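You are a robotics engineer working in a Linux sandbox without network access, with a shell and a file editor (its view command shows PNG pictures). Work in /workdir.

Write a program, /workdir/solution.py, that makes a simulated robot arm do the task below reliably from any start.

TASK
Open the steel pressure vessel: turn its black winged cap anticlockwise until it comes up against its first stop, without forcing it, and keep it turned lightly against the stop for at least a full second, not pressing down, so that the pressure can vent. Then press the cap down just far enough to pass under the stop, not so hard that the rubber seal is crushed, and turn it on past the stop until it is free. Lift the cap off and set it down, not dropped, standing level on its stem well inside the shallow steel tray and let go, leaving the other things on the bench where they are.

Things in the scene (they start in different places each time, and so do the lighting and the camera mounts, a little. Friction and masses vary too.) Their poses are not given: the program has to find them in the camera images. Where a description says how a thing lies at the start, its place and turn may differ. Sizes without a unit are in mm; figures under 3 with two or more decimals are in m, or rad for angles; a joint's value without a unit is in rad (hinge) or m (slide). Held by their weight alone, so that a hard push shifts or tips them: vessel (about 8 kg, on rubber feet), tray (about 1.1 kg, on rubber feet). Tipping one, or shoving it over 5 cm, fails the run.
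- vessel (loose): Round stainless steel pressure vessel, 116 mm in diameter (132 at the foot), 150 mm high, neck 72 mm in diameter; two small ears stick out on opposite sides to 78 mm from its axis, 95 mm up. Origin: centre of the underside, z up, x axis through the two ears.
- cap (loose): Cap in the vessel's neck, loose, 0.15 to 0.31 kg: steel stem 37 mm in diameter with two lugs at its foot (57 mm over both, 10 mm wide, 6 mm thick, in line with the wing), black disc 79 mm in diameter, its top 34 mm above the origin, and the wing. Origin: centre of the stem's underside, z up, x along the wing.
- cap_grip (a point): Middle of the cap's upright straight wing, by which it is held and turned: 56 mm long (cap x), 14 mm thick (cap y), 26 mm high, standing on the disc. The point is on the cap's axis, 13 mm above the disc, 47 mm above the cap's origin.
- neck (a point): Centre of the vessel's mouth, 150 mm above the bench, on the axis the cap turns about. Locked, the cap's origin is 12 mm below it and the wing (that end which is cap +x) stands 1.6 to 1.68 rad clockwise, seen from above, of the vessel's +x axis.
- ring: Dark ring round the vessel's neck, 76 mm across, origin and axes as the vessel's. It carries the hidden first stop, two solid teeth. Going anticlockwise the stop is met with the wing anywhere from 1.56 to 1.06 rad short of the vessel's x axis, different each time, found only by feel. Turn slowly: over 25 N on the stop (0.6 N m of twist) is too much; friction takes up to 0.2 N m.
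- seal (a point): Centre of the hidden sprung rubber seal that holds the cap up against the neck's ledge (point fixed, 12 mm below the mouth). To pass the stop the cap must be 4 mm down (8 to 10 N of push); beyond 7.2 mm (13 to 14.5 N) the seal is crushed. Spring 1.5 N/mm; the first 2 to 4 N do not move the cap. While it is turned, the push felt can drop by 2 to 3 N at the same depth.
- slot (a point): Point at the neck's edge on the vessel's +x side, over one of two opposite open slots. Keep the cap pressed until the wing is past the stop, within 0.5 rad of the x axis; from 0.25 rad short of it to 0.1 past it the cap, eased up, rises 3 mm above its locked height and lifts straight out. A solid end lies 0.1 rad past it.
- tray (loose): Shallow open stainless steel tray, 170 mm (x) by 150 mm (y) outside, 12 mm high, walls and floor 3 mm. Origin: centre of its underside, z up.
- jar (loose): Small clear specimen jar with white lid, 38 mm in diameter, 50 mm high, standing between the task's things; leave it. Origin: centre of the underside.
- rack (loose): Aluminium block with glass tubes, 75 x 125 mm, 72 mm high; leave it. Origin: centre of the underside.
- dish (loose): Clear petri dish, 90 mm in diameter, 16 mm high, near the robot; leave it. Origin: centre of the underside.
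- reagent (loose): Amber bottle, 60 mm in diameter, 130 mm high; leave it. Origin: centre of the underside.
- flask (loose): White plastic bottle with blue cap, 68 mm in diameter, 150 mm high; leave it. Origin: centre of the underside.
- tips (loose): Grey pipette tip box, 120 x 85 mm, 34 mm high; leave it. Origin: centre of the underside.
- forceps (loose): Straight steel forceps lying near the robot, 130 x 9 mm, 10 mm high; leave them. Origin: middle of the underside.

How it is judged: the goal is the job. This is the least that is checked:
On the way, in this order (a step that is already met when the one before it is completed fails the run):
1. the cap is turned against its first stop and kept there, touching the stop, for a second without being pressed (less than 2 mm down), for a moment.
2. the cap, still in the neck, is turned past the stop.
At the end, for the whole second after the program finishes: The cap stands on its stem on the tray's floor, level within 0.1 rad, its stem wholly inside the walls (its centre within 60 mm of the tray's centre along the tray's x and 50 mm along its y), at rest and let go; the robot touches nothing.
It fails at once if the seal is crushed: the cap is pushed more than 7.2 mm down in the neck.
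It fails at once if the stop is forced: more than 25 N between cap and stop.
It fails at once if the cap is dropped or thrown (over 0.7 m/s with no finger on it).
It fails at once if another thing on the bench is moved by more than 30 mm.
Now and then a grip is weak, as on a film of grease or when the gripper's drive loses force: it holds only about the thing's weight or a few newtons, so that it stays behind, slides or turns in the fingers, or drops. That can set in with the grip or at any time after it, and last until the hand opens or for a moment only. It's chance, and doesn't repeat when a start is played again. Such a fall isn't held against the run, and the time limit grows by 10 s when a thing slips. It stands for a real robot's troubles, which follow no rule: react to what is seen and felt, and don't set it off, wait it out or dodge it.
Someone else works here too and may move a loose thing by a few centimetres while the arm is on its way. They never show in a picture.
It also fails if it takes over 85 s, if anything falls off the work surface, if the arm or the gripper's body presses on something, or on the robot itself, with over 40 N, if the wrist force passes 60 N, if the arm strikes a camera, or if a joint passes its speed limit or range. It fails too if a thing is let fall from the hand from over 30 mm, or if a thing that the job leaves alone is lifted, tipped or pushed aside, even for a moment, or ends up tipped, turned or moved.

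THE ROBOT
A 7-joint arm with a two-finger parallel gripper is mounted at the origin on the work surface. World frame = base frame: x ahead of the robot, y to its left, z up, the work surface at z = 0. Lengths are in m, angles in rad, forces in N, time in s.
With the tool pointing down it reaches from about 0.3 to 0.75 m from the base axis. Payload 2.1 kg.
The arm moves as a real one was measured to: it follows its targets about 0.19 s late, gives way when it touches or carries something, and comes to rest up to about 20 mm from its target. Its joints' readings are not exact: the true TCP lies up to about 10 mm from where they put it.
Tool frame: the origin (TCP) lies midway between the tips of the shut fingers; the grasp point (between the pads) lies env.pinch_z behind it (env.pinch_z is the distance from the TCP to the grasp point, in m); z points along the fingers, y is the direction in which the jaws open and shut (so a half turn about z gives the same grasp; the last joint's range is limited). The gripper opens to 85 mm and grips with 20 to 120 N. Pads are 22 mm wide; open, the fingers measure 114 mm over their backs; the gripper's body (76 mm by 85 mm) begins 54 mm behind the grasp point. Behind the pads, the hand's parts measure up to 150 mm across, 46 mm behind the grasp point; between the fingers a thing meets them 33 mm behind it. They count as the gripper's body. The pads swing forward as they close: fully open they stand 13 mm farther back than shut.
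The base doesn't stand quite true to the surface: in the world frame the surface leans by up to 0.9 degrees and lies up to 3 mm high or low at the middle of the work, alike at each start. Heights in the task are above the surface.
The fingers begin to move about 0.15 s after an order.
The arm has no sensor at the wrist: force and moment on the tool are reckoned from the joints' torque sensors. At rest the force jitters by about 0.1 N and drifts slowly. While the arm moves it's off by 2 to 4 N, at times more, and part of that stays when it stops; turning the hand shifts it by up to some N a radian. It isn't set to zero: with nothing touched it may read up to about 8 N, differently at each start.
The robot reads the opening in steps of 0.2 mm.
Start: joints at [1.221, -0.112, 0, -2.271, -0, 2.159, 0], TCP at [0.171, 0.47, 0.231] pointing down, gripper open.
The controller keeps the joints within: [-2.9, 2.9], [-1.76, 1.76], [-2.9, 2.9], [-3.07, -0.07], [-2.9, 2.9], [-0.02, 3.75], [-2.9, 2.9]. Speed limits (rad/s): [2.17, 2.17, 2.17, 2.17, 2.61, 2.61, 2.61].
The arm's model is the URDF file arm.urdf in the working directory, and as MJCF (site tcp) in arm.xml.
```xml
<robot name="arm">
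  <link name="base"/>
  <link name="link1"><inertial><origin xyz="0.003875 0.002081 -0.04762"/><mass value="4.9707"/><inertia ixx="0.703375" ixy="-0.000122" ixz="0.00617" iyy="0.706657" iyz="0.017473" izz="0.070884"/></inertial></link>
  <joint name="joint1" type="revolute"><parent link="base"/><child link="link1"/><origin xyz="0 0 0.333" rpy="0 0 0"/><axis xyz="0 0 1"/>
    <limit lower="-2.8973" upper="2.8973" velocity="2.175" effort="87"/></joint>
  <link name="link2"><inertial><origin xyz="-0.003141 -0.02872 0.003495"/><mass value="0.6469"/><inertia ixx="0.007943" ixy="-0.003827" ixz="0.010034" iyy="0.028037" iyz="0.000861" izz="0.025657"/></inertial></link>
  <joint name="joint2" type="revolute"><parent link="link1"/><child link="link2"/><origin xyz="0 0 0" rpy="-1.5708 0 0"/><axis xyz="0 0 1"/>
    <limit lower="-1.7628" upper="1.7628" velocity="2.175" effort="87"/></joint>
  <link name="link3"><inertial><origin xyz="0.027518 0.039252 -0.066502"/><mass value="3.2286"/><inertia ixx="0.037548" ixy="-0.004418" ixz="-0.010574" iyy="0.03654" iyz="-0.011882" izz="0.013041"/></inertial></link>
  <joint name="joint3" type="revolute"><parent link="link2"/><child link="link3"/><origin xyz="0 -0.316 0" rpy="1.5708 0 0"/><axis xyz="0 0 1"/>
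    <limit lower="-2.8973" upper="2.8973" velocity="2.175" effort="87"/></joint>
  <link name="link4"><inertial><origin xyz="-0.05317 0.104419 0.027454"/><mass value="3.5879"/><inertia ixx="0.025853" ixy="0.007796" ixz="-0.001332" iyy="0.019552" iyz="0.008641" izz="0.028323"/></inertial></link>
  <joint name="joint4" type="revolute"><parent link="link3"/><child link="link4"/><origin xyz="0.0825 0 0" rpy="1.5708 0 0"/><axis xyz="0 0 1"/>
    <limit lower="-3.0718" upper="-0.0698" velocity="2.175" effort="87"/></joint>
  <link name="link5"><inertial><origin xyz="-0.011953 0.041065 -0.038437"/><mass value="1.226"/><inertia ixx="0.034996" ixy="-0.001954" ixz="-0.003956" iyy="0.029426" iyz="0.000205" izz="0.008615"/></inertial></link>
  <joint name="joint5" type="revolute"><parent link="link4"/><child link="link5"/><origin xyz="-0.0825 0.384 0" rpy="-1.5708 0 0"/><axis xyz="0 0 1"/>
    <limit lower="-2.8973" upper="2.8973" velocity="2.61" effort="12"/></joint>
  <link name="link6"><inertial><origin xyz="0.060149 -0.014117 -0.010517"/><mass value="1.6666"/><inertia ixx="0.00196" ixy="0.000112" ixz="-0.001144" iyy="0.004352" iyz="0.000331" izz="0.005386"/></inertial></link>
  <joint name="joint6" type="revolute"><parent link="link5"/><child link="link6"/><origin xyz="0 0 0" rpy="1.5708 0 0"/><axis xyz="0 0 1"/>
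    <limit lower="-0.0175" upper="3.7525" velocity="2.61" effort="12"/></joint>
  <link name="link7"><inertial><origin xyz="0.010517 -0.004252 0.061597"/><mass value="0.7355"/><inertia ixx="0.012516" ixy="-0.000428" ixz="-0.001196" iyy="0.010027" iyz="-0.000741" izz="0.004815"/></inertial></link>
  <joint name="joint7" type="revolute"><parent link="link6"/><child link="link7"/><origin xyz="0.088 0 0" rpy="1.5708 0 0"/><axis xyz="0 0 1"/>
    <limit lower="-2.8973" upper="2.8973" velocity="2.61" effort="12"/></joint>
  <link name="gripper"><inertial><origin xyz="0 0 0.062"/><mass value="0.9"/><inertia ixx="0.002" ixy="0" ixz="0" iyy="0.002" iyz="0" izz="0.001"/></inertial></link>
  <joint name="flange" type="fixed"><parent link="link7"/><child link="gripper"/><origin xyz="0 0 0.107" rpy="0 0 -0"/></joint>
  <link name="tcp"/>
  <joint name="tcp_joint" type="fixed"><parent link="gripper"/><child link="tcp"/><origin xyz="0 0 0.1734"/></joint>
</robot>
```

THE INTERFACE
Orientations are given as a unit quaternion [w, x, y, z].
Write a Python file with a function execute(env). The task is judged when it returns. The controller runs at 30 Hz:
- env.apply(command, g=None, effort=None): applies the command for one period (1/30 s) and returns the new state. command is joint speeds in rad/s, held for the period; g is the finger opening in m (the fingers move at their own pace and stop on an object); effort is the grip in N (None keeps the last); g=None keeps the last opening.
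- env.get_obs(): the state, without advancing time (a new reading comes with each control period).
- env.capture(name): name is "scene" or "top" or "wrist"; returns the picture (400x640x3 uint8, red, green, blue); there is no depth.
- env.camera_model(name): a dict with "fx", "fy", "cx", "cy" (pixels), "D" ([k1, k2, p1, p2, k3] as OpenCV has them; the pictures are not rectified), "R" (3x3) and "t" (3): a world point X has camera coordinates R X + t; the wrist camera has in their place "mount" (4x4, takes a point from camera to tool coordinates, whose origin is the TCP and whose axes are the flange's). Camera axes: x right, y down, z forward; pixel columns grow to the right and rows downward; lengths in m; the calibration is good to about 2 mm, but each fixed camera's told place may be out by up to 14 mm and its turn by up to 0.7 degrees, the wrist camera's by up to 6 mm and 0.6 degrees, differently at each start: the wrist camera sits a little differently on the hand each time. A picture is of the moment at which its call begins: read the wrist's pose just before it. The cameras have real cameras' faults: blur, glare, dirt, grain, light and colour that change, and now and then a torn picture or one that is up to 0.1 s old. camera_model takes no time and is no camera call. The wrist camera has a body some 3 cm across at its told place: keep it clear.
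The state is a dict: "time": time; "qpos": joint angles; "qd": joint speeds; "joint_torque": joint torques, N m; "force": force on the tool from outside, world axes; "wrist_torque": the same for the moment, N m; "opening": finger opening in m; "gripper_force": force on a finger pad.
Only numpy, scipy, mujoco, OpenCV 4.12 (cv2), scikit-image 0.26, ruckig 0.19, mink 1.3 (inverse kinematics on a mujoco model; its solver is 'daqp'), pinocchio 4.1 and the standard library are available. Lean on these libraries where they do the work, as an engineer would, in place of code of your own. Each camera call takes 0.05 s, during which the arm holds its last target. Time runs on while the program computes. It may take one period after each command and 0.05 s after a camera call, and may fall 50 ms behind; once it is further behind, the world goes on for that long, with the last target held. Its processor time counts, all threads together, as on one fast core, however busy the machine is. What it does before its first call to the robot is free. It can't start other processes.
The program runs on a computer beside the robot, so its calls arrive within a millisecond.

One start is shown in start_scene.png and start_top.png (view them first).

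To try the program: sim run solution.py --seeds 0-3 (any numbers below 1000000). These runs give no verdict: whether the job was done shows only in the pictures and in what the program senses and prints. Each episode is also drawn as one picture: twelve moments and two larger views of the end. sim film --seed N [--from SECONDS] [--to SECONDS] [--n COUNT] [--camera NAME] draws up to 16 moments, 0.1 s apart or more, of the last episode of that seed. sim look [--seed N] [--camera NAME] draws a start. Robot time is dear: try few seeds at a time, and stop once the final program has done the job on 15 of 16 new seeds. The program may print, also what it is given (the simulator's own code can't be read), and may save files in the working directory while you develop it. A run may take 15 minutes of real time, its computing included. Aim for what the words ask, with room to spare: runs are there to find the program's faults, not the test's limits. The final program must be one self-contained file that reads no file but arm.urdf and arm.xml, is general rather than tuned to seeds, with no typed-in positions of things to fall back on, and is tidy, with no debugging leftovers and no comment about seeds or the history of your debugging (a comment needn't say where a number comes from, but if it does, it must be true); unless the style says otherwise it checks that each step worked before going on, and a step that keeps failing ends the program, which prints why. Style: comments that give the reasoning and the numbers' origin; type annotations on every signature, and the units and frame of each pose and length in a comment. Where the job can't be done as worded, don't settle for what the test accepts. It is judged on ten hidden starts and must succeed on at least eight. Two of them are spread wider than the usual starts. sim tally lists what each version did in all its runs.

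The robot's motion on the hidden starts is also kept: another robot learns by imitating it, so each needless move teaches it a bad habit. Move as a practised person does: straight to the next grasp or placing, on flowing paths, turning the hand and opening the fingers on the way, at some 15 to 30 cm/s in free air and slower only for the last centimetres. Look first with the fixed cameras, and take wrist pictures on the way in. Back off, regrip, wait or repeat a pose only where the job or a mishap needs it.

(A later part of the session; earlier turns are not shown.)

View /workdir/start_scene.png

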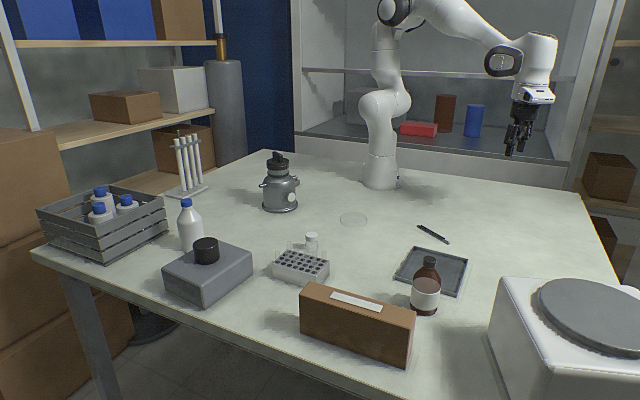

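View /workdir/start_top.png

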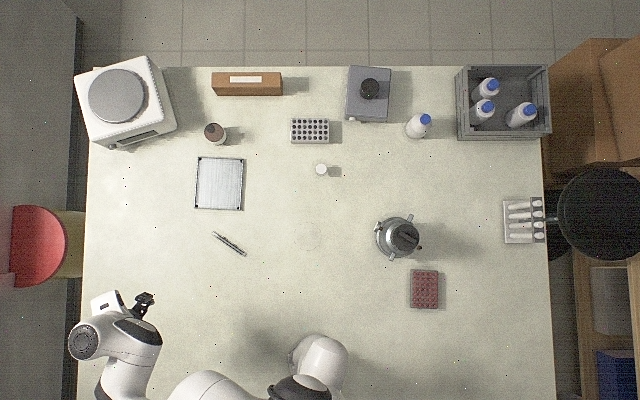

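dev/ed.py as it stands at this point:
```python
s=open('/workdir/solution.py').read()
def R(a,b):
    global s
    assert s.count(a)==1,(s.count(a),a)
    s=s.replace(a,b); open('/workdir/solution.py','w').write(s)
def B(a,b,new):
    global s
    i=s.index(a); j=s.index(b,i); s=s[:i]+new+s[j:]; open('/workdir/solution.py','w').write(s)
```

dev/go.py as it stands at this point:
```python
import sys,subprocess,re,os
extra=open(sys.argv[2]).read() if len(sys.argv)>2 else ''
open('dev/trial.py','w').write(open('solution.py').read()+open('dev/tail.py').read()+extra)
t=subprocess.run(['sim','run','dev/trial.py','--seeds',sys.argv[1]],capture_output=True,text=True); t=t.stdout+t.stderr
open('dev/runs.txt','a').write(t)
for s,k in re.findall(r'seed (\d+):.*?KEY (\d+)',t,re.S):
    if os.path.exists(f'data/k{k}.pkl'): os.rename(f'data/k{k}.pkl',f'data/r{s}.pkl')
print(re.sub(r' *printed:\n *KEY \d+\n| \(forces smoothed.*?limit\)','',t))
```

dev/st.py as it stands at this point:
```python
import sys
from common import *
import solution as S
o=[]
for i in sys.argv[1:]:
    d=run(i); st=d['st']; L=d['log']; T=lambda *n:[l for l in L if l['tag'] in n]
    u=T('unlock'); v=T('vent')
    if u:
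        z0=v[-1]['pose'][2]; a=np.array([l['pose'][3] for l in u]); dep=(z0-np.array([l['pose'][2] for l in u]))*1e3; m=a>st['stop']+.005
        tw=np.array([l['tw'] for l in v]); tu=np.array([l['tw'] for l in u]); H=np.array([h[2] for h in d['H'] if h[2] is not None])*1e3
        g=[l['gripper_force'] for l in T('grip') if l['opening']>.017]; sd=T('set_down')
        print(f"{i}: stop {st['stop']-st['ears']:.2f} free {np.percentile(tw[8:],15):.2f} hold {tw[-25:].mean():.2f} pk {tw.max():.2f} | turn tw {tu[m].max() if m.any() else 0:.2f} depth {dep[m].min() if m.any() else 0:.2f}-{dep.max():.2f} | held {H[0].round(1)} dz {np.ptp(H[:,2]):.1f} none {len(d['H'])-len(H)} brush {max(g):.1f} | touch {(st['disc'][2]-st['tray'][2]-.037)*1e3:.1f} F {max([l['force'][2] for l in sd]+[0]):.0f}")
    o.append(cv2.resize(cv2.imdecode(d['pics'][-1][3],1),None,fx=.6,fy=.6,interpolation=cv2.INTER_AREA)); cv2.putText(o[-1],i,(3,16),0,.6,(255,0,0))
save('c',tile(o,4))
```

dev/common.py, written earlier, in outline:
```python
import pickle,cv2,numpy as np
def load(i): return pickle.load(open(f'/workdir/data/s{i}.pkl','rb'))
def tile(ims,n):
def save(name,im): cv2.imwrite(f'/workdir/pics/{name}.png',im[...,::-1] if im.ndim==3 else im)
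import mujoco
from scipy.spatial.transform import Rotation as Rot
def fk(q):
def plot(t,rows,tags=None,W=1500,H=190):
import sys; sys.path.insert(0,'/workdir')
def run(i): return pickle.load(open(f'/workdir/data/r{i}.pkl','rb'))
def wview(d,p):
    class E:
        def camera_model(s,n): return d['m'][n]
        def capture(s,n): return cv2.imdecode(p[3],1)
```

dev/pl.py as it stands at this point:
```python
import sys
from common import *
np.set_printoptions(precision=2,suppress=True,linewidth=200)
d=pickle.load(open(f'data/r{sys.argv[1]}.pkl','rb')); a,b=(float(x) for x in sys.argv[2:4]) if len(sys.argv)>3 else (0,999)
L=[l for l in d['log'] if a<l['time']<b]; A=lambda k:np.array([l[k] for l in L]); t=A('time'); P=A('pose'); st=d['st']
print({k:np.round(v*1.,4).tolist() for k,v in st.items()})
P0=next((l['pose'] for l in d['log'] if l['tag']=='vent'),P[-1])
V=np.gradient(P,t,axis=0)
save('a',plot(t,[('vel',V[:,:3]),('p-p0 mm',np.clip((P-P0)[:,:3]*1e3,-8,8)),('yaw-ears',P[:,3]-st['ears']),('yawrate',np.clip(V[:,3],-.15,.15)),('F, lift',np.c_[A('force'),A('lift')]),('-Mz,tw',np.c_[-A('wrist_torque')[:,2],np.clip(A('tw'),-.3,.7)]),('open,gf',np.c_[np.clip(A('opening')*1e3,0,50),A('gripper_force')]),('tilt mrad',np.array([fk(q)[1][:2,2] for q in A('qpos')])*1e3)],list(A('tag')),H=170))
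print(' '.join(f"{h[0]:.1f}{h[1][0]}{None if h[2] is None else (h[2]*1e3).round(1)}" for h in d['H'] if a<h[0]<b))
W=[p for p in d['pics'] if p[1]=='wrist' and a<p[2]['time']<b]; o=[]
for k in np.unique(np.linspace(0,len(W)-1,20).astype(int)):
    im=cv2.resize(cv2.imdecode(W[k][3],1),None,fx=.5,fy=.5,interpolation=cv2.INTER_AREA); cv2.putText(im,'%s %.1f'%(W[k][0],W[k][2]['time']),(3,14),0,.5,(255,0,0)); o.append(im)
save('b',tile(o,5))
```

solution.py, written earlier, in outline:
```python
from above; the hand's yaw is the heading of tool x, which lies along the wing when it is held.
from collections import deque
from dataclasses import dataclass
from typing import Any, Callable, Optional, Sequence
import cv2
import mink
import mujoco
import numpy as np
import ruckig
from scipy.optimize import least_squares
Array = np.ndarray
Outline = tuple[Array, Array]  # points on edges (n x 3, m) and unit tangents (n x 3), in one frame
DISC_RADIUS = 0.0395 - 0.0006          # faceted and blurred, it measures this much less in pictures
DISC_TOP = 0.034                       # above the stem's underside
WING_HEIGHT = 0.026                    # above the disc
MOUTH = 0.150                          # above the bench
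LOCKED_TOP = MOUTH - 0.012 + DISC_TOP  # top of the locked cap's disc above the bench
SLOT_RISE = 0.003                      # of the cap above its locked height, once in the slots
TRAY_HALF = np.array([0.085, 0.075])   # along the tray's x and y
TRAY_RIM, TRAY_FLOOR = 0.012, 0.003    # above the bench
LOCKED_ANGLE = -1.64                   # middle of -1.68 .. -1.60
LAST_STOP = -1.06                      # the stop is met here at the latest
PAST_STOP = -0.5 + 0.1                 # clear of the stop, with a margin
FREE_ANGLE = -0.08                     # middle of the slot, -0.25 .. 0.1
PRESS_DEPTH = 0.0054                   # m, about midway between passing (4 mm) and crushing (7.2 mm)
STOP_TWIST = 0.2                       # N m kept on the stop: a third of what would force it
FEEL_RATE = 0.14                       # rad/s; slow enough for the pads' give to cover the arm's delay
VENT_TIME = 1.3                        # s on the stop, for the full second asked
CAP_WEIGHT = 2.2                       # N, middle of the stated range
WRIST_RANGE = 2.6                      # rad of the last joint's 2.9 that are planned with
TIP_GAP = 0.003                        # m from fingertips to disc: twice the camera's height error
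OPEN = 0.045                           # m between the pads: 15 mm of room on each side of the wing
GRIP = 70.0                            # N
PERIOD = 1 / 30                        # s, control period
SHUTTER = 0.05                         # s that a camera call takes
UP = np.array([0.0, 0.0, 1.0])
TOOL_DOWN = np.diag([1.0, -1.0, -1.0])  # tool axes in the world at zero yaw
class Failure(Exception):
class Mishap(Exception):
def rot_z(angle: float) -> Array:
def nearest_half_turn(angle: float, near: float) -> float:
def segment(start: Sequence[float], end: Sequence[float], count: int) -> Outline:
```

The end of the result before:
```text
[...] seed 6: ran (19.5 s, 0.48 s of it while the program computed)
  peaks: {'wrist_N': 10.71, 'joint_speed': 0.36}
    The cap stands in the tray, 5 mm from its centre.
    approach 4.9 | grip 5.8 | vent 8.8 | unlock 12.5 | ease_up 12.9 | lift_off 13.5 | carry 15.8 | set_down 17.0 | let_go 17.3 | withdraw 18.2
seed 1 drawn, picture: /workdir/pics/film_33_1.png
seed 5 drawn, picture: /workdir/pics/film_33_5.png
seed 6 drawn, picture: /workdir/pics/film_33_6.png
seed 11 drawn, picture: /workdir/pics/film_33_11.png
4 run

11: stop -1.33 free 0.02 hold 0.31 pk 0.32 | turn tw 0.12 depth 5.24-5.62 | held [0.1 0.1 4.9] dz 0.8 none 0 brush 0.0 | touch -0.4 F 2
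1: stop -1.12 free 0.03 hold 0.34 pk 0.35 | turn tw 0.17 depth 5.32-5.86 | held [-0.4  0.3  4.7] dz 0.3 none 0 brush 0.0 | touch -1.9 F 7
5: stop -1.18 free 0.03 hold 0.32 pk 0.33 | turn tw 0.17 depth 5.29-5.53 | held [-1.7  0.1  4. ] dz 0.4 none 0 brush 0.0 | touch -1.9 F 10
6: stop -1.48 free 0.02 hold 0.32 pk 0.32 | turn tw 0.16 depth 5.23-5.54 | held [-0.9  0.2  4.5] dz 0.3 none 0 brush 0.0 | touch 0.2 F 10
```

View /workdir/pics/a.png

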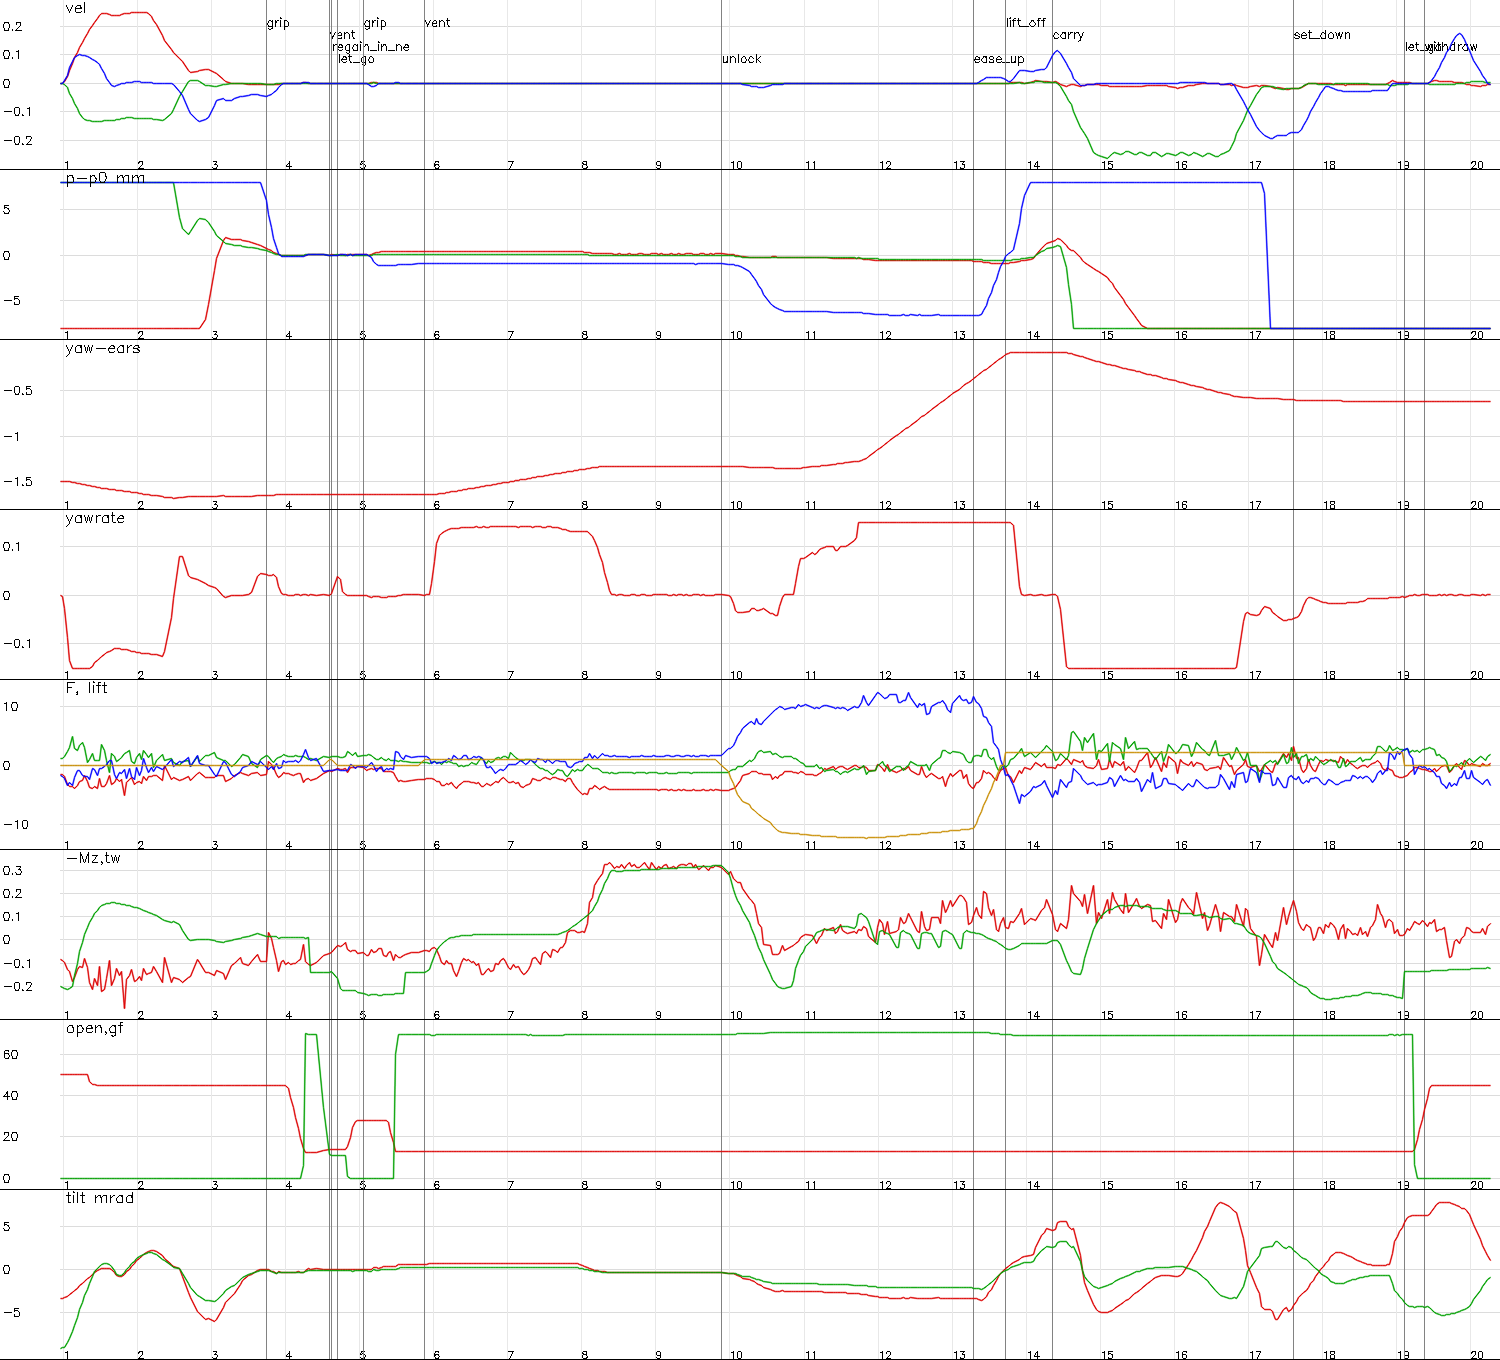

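```bash
cd /workdir; python3 - <<'E'
import sys; sys.path.insert(0,'dev')
from ed import R,B
R("STOP_TWIST, 0.25, 0.42","STOP_TWIST, 0.22, 0.42")
R("(limit - arm.twist()) / 0.15, 0.005, 1.0","(limit - arm.twist()) / STOP_TWIST, 0.002, 1.0")
R("""            below = np.r_[self.held_disc()[:2], self.tray[2] + DISC_TOP]
""","""            below = self.held_disc() + arm.moved(0.15)[:3]  # a falling cap keeps the hand's speed
            on_vessel = np.linalg.norm((below - self.locked)[:2]) < 0.035
            below[2] = self.tray[2] + DISC_TOP + (MOUTH if on_vessel else 0.0)
""")
R("""                    self.lift_off(0.02 if np.linalg.norm((self.disc - self.tray)[:2]) < 0.13 else MOUTH)
""","""                    near = np.linalg.norm((self.disc - self.tray)[:2]) < 0.11
                    self.lift_off(0.02 + (0.0 if near else max(0.0, self.locked[2] - self.disc[2])))
""")
E
cat > dev/inj_drop.py <<'E'

_ap=_Env.apply
def _ap2(s,c,g=None,f=None):
    t=s.e.get_obs()['time']
    if _tag[0]=='carry' and not hasattr(s,'t0'): s.t0=t+[1.2,1.7,2.2][int(abs(s.e.camera_model('top')['t'][1])*1e7)%3]
    if hasattr(s,'t0') and 0<t-s.t0<.15: g=.018
    return _ap(s,c,g,f)
_Env.apply=_ap2
E
python3 dev/go.py 7,8,15 dev/inj_drop.py; python3 dev/st.py 7 8 15
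```

View /workdir/pics/c.png

```text
seed 7: ran (27.98 s, 0.55 s of it while the program computed)
  peaks: {'wrist_N': 10.99, 'joint_speed': 0.38}
      ! carry 16.2 the cap fell from the fingers
    Gripping again at 16.2 s: the cap fell from the fingers.
    The cap stands in the tray, 3 mm from its centre.
    approach 5.1 | grip 6.0 | vent 9.9 | unlock 13.3 | ease_up 13.7 | lift_off 14.4 | carry 16.2 | approach 19.3 | regain_outside 19.3 | grip 20.3 | lift_off 22.0 | carry 24.0 | set_down 25.4 | let_go 25.7 | withdraw 26.6
seed 8: ran (27.9 s, 0.53 s of it while the program computed)
  peaks: {'wrist_N': 10.88, 'joint_speed': 0.41}; upsets: ['tray was moved 16 mm at 16.7 s']
      ! carry 16.5 the cap fell from the fingers
    Gripping again at 16.5 s: the cap fell from the fingers.
      ! approach 26.5 the wrist camera got no steady sight of an upright cap
      ! regain_outside 26.5 the wrist camera got no steady sight of an upright cap
    Gave up: the wrist camera got no steady sight of an upright cap.
    approach 4.6 | grip 5.4 | vent 9.2 | unlock 12.7 | ease_up 13.1 | lift_off 13.8 | carry 16.5 | approach 26.5 | regain_outside 26.5
seed 15: ran (28.1 s, 0.57 s of it while the program computed)
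  peaks: {'wrist_N': 10.55, 'joint_speed': 0.55}
      ! carry 16.6 the cap fell from the fingers
    Gripping again at 16.6 s: the cap fell from the fingers.
      ! approach 26.7 the wrist camera got no steady sight of an upright cap
      ! regain_outside 26.7 the wrist camera got no steady sight of an upright cap
    Gave up: the wrist camera got no steady sight of an upright cap.
    approach 3.8 | grip 4.7 | vent 10.4 | unlock 13.5 | ease_up 13.9 | lift_off 14.5 | carry 16.6 | approach 26.7 | regain_outside 26.7
seed 7 drawn, picture: /workdir/pics/film_36_7.png
seed 8 drawn, picture: /workdir/pics/film_36_8.png
seed 15 drawn, picture: /workdir/pics/film_36_15.png
3 run

7: stop -1.36 free 0.01 hold 0.26 pk 0.26 | turn tw 0.18 depth 5.50-5.53 | held [-1.   0.2  4.3] dz 0.8 none 0 brush 0.0 | touch -2.0 F 8
8: stop -1.39 free 0.02 hold 0.25 pk 0.26 | turn tw 0.12 depth 5.20-5.56 | held [-1.3  0.3  1.8] dz 0.4 none 0 brush 0.0 | touch -3.0 F 0
15: stop -1.12 free 0.03 hold 0.25 pk 0.25 | turn tw 0.15 depth 5.47-5.49 | held [0.5 0.2 5. ] dz 0.4 none 0 brush 0.0 | touch 10.7 F 0
```

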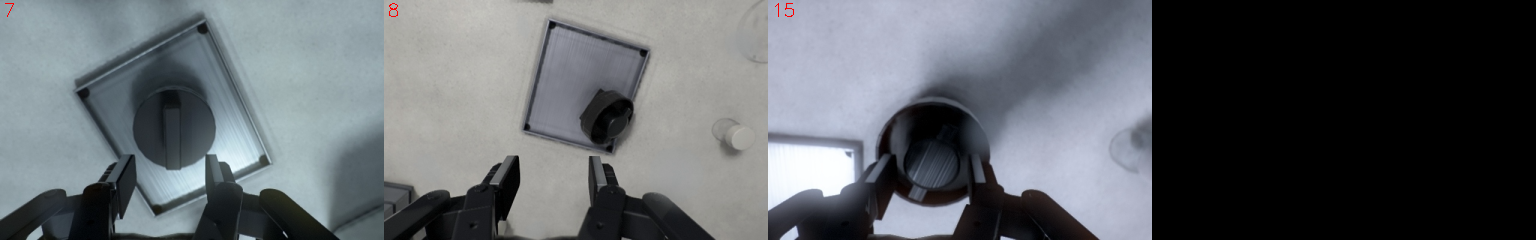

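```bash
cd /workdir; sim film --seed 15 --from 16.2 --to 17.4 --n 12 --camera wrist; sim film --seed 8 --from 16.1 --to 17.3 --n 12 --camera wrist; ls -t pics | head -2 | tac | (read a; read b; cp pics/$a pics/a.png; cp pics/$b pics/b.png); sim tally
```

View /workdir/pics/a.png

View /workdir/pics/b.png

```text
picture: /workdir/pics/part_1_15.png
picture: /workdir/pics/part_2_8.png
version 1, dev/grab.py: 2 runs, on seeds 0-1; peak wrist force 0 N, highest fall 0 mm, largest shift of a thing to be left alone 0 mm
version 2, dev/grab.py: 16 runs, on seeds 0-15; peak wrist force 0 N, highest fall 0 mm, largest shift of a thing to be left alone 0 mm
version 3, dev/ex1.py: 3 runs, on seeds 2-3,9; peak wrist force 2 N, highest fall 0 mm, largest shift of a thing to be left alone 0 mm
version 4, dev/trial.py: 1 runs, on seeds 3; peak wrist force 4 N, highest fall 0 mm, largest shift of a thing to be left alone 0 mm
version 5, dev/trial.py: 1 runs, on seeds 3; peak wrist force 12 N, highest fall 0 mm, largest shift of a thing to be left alone 0 mm
version 6, dev/trial.py: 2 runs, on seeds 3-4; peak wrist force 12 N, highest fall 0 mm, largest shift of a thing to be left alone 0 mm
version 7, dev/trial.py: 4 runs, on seeds 0-1,9,11; peak wrist force 12 N, highest fall 0 mm, largest shift of a thing to be left alone 0 mm
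version 8, dev/trial.py: 4 runs, on seeds 1,5-6,11; peak wrist force 12 N, highest fall 0 mm, largest shift of a thing to be left alone 0 mm
version 9, dev/trial.py: 3 runs, on seeds 7-8,15; peak wrist force 11 N, highest fall 145 mm, largest shift of a thing to be left alone 0 mm
The program as it stands hasn't run.
```

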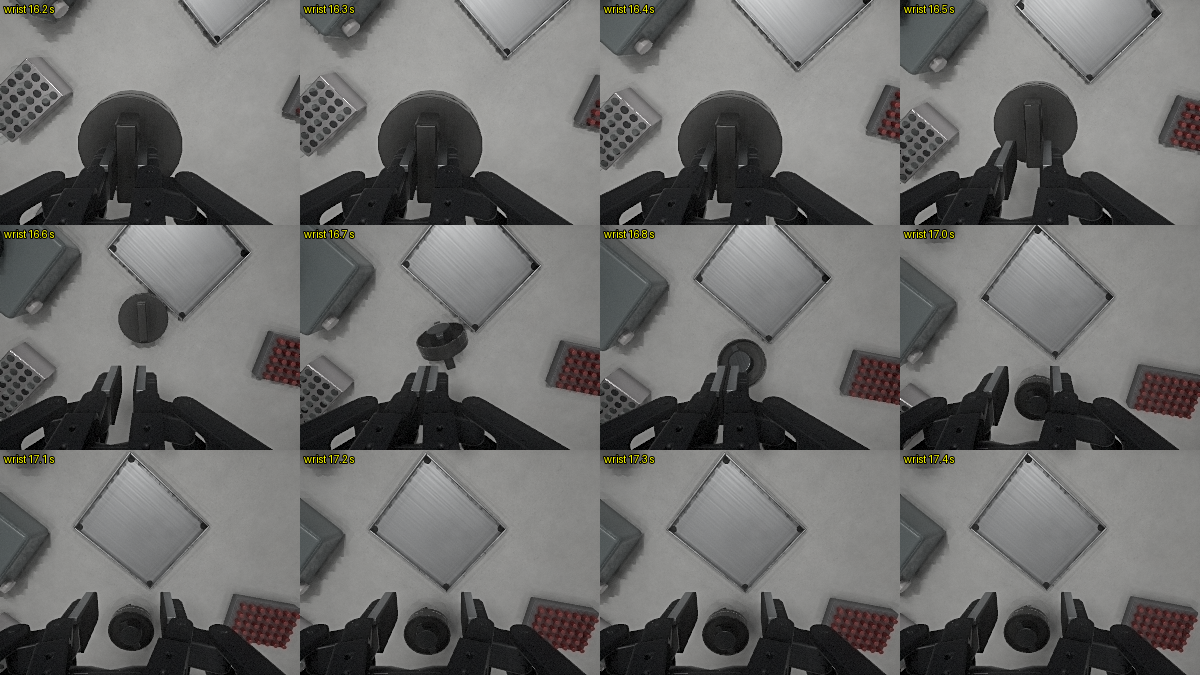

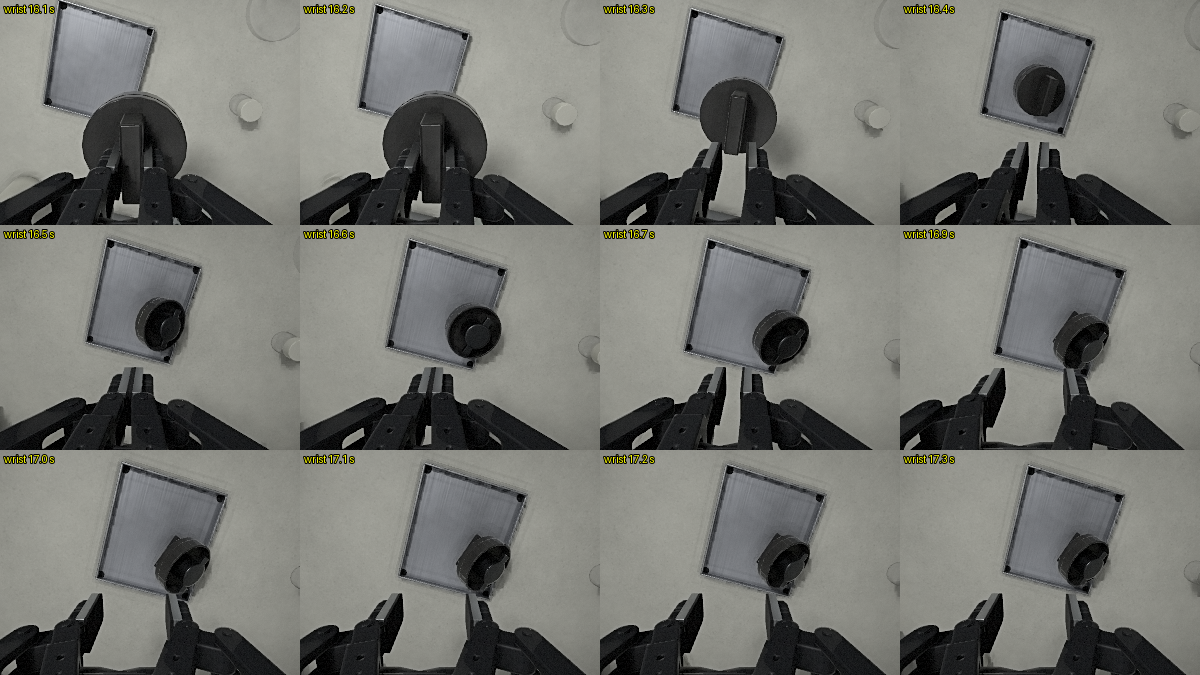

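```bash
cd /workdir; cat > dev/ws.py <<'E'
from common import *
import solution as S
for i in (7,15,8):
    d=run(i); t0=[l['time'] for l in d['log'] if l['tag']=='carry'][0]; o=[]
    for p in [p for p in d['pics'] if p[0]=='approach' and p[2]['time']>t0][:40:2]:
        v=wview(d,p); c=S.seek_disc(v,np.r_[v.tool[:2,3],d['st']['tray'][2]+.034],.15)
        o.append(None if c is None else (round(v.tool[2,3],2).item(),round(c[2]*1e3),round(S.fine_yaw(v,S.WING,c,0,1.57)[1],2)))
    print(i,o)
for i in (0,1,4,5,6,8,9,11,15):
    d=run(i); o=[]
    for p in [p for p in d['pics'] if p[0]=='approach'][:12:2]:
        v=wview(d,p); c=S.seek_disc(v,d['st']['locked'],.05)
        o.append(None if c is None else (round(S.fine_yaw(v,S.WING,c,0,1.57)[1],2),round(S.fine_yaw(v,S.EARS,c-[0,0,.172],d['st']['ears'],.15)[1],2),round(S.fine_yaw(v,S.EARS,c-[0,0,.172],d['st']['ears']+1.57,1.1)[1],2)))
    print(i,o)
E
python3 dev/ws.py
cat > dev/inj_weak.py <<'E'

_ap=_Env.apply; _st=dict(n=0,on=False)
def _ap2(s,c,g=None,f=None):
    j=_J[0]; n=_st['n']
    if g: _st['on']=False
    elif not _st['on'] and ((n==0 and _tag[0]=='unlock' and j.depth()>.0045) or (n==1 and _tag[0]=='unlock' and j.arm.pose[3]>j.stop+.1) or (n==2 and _tag[0]=='lift_off' and j.depth()<-.004)):
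        _st.update(n=n+1,on=True)
    o=_ap(s,c,.0142 if _st['on'] else g,f)
    return dict(o,gripper_force=70.) if _st['on'] else o
_Env.apply=_ap2
E
python3 dev/go.py 10 dev/inj_weak.py; python3 dev/pl.py 10 7 99
```

View /workdir/pics/a.png

```text
7 [(0.23, 42, 0.67), (0.23, 34, 0.79), (0.23, 35, 0.73), (0.21, 36, 0.74), (0.18, 36, 0.79), (0.14, 35, 0.79), (0.11, 36, 0.79), (0.08, 36, 0.78), (0.06, 37, 0.78), (0.05, 39, 0.76)]
15 [(0.23, 64, 0.61), None, (0.23, 34, 0.53), (0.23, 50, 0.54), (0.23, 52, 0.55), (0.21, 52, 0.52), (0.18, 54, 0.56), (0.15, 54, 0.63), (0.12, 54, 0.58), (0.1, 54, 0.56), None, (0.1, 51, 0.61), (0.09, 51, 0.63), (0.09, 51, 0.67), (0.09, 51, 0.62), None, None, (0.06, 13, 0.6), None, (0.06, 17, 0.61)]
8 [None, None, None, None, None, None, None, None, None, None, None, None, None, None, None, None, None, None, None, None]
0 [(0.79, 0.8, 0.59), (0.8, 0.81, 0.48), (0.87, 0.72, 0.54), (0.83, 0.65, 0.59), (0.82, 0.6, 0.51), (0.77, 0.55, 0.51)]
1 [None, (0.82, 0.84, 0.68), (0.82, 0.85, 0.58), (0.81, 0.83, 0.6), (0.84, 0.82, 0.64), (0.81, 0.82, 0.65)]
4 [(0.72, 0.63, 0.51), (0.67, 0.77, 0.5), (0.76, 0.78, 0.47), (0.8, 0.75, 0.67), (0.78, 0.64, 0.65), (0.84, 0.64, 0.65)]
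5 [None, (0.83, 0.82, 0.72), (0.8, 0.86, 0.7), (0.8, 0.83, 0.63), (0.83, 0.81, 0.61), (0.83, 0.77, 0.65)]
6 [(0.6, 0.73, 0.62), (0.74, 0.77, 0.68), (0.82, 0.79, 0.63), (0.83, 0.79, 0.64), (0.75, 0.78, 0.6), (0.76, 0.7, 0.6)]
8 [None, (0.79, 0.78, 0.65), (0.89, 0.81, 0.69), (0.87, 0.8, 0.64), (0.79, 0.8, 0.62), None]
9 [None, (0.85, 0.85, 0.63), (0.83, 0.84, 0.68), (0.8, 0.82, 0.6), (0.83, 0.78, 0.6), (0.78, 0.73, 0.54)]
11 [(0.65, 0.64, 0.58), (0.68, 0.75, 0.69), (0.84, 0.79, 0.64), (0.81, 0.83, 0.67), (0.83, 0.78, 0.72), (0.8, 0.74, 0.69)]
15 [(0.73, 0.55, 0.48), (0.73, 0.78, 0.51), (0.88, 0.84, 0.59), (0.87, 0.82, 0.58), (0.91, 0.77, 0.68), (0.84, 0.74, 0.62)]
seed 10: ran (45.28 s, 0.52 s of it while the program computed)
  peaks: {'wrist_N': 23.77, 'joint_speed': 0.33}
      ! vent 4.7 the fingers have no firm hold of the wing
    Gripping again at 4.7 s: the fingers have no firm hold of the wing.
      ! unlock 13.2 the cap slid in the fingers
    Gripping again at 13.2 s: the cap slid in the fingers.
      ! unlock 17.5 the cap slid in the fingers
    Gripping again at 17.5 s: the cap slid in the fingers.
      ! lift_off 21.5 the cap slid in the fingers
    Gripping again at 21.5 s: the cap slid in the fingers.
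      ! grip 26.0 the hand did not get down round the wing
    Gripping again at 26.0 s: the hand did not get down round the wing.
      ! grip 29.2 the hand did not get down round the wing
    Gripping again at 29.2 s: the hand did not get down round the wing.
      ! grip 32.4 the hand did not get down round the wing
    Gripping again at 32.4 s: the hand did not get down round the wing.
      ! grip 36.4 the hand did not get down round the wing
    Gripping again at 36.4 s: the hand did not get down round the wing.
      ! grip 40.2 the hand did not get down round the wing
    Gripping again at 40.2 s: the hand did not get down round the wing.
      ! grip 43.9 the hand did not get down round the wing
    Gave up: even at the tenth grip the hand did not get down round the wing.
    approach 3.7 | grip 4.6 | vent 4.7 | let_go 5.0 | regain_in_neck 5.1 | grip 5.9 | vent 12.1 | unlock 13.2 | ease_up 13.6 | let_go 14.0 | regain_in_neck 14.0 | grip 14.8 | unlock 17.5 | ease_up 17.9 | let_go 18.3 | regain_in_neck 18.3 | grip 19.2 | unlock 20.4 | ease_up 20.8 | lift_off 21.5 | let_go 23.0 | regain_in_neck 23.0 | grip 26.0 | let_go 26.1 | regain_in_neck 26.2 | grip 29.2 | let_go 29.3 | regain_in_neck 29.3 | grip 32.4 | let_go 33.3 | regain_in_neck 33.4 | grip 36.4 | let_go 37.1 | regain_in_neck 37.1 | grip 40.2 | let_go 40.9 | regain_in_neck 40.9 | grip 43.9
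seed 10 drawn, picture: /workdir/pics/film_37_10.png
1 run

{'disc': [0.5079, 0.153, 0.1773], 'ears': 2.8048, 'wing': 2.7901, 'tray': [0.5483, -0.2559, 0.0041], 'tray_yaw': 0.2094, 'locked': [0.5079, 0.153, 0.1743], 'held': [0.0045, -0.0005, 0.0199], 'stop': 1.717, 'vent_twist': 0.2338, 'press': 0.0054, 'in_neck': 1.0}
12.1v[0.8 0.2 3.7] 12.2u[0.8 0.2 3.7] 12.5u[0.8 0.2 3.8] 12.8u[0.9 0.3 4. ] 13.1u[0.6 0.3 0.3] 13.2u[0.7 0.4 0.4] 13.6e[0.6 0.1 0.2] 14.6g[0.6 0.  1.7] 14.7g[0.6 0.  1.8] 14.8g[0.6 0.  1.8] 14.9u[0.6 0.  1.7] 15.1u[ 0.6 -0.   1.6] 15.4u[0.7 0.1 2.1] 15.7u[0.8 0.2 2.4] 16.0u[0.7 0.2 2.2] 16.3u[0.8 0.2 2.3] 16.6u[0.8 0.3 2.6] 16.8u[0.8 0.3 2.3] 17.1u[0.7 0.1 1.8] 17.4u[ 0.7  0.1 -0.7] 17.5u[ 0.7  0.2 -0.3] 18.0e[ 0.8  0.2 -0.2] 19.0g[1.2 0.1 2.8] 19.1g[1.2 0.2 2.8] 19.2g[1.3 0.2 2.9] 19.3u[1.2 0.2 2.6] 19.5u[1.2 0.1 2.5] 19.8u[1.2 0.2 2.5] 20.1u[1.2 0.2 2.8] 20.4u[1.5 0.2 3.3] 21.0l[1.3 0.1 2.8] 21.2l[1.3 0.1 3. ] 21.3l[1.8 0.2 4.3] 21.5l[ 3.9 -0.2 12.9] 21.5l[ 4.5 -0.5 19.9] 22.7rNone 26.1rNone 29.2rNone 33.3rNone 37.0rNone 40.8rNone
```

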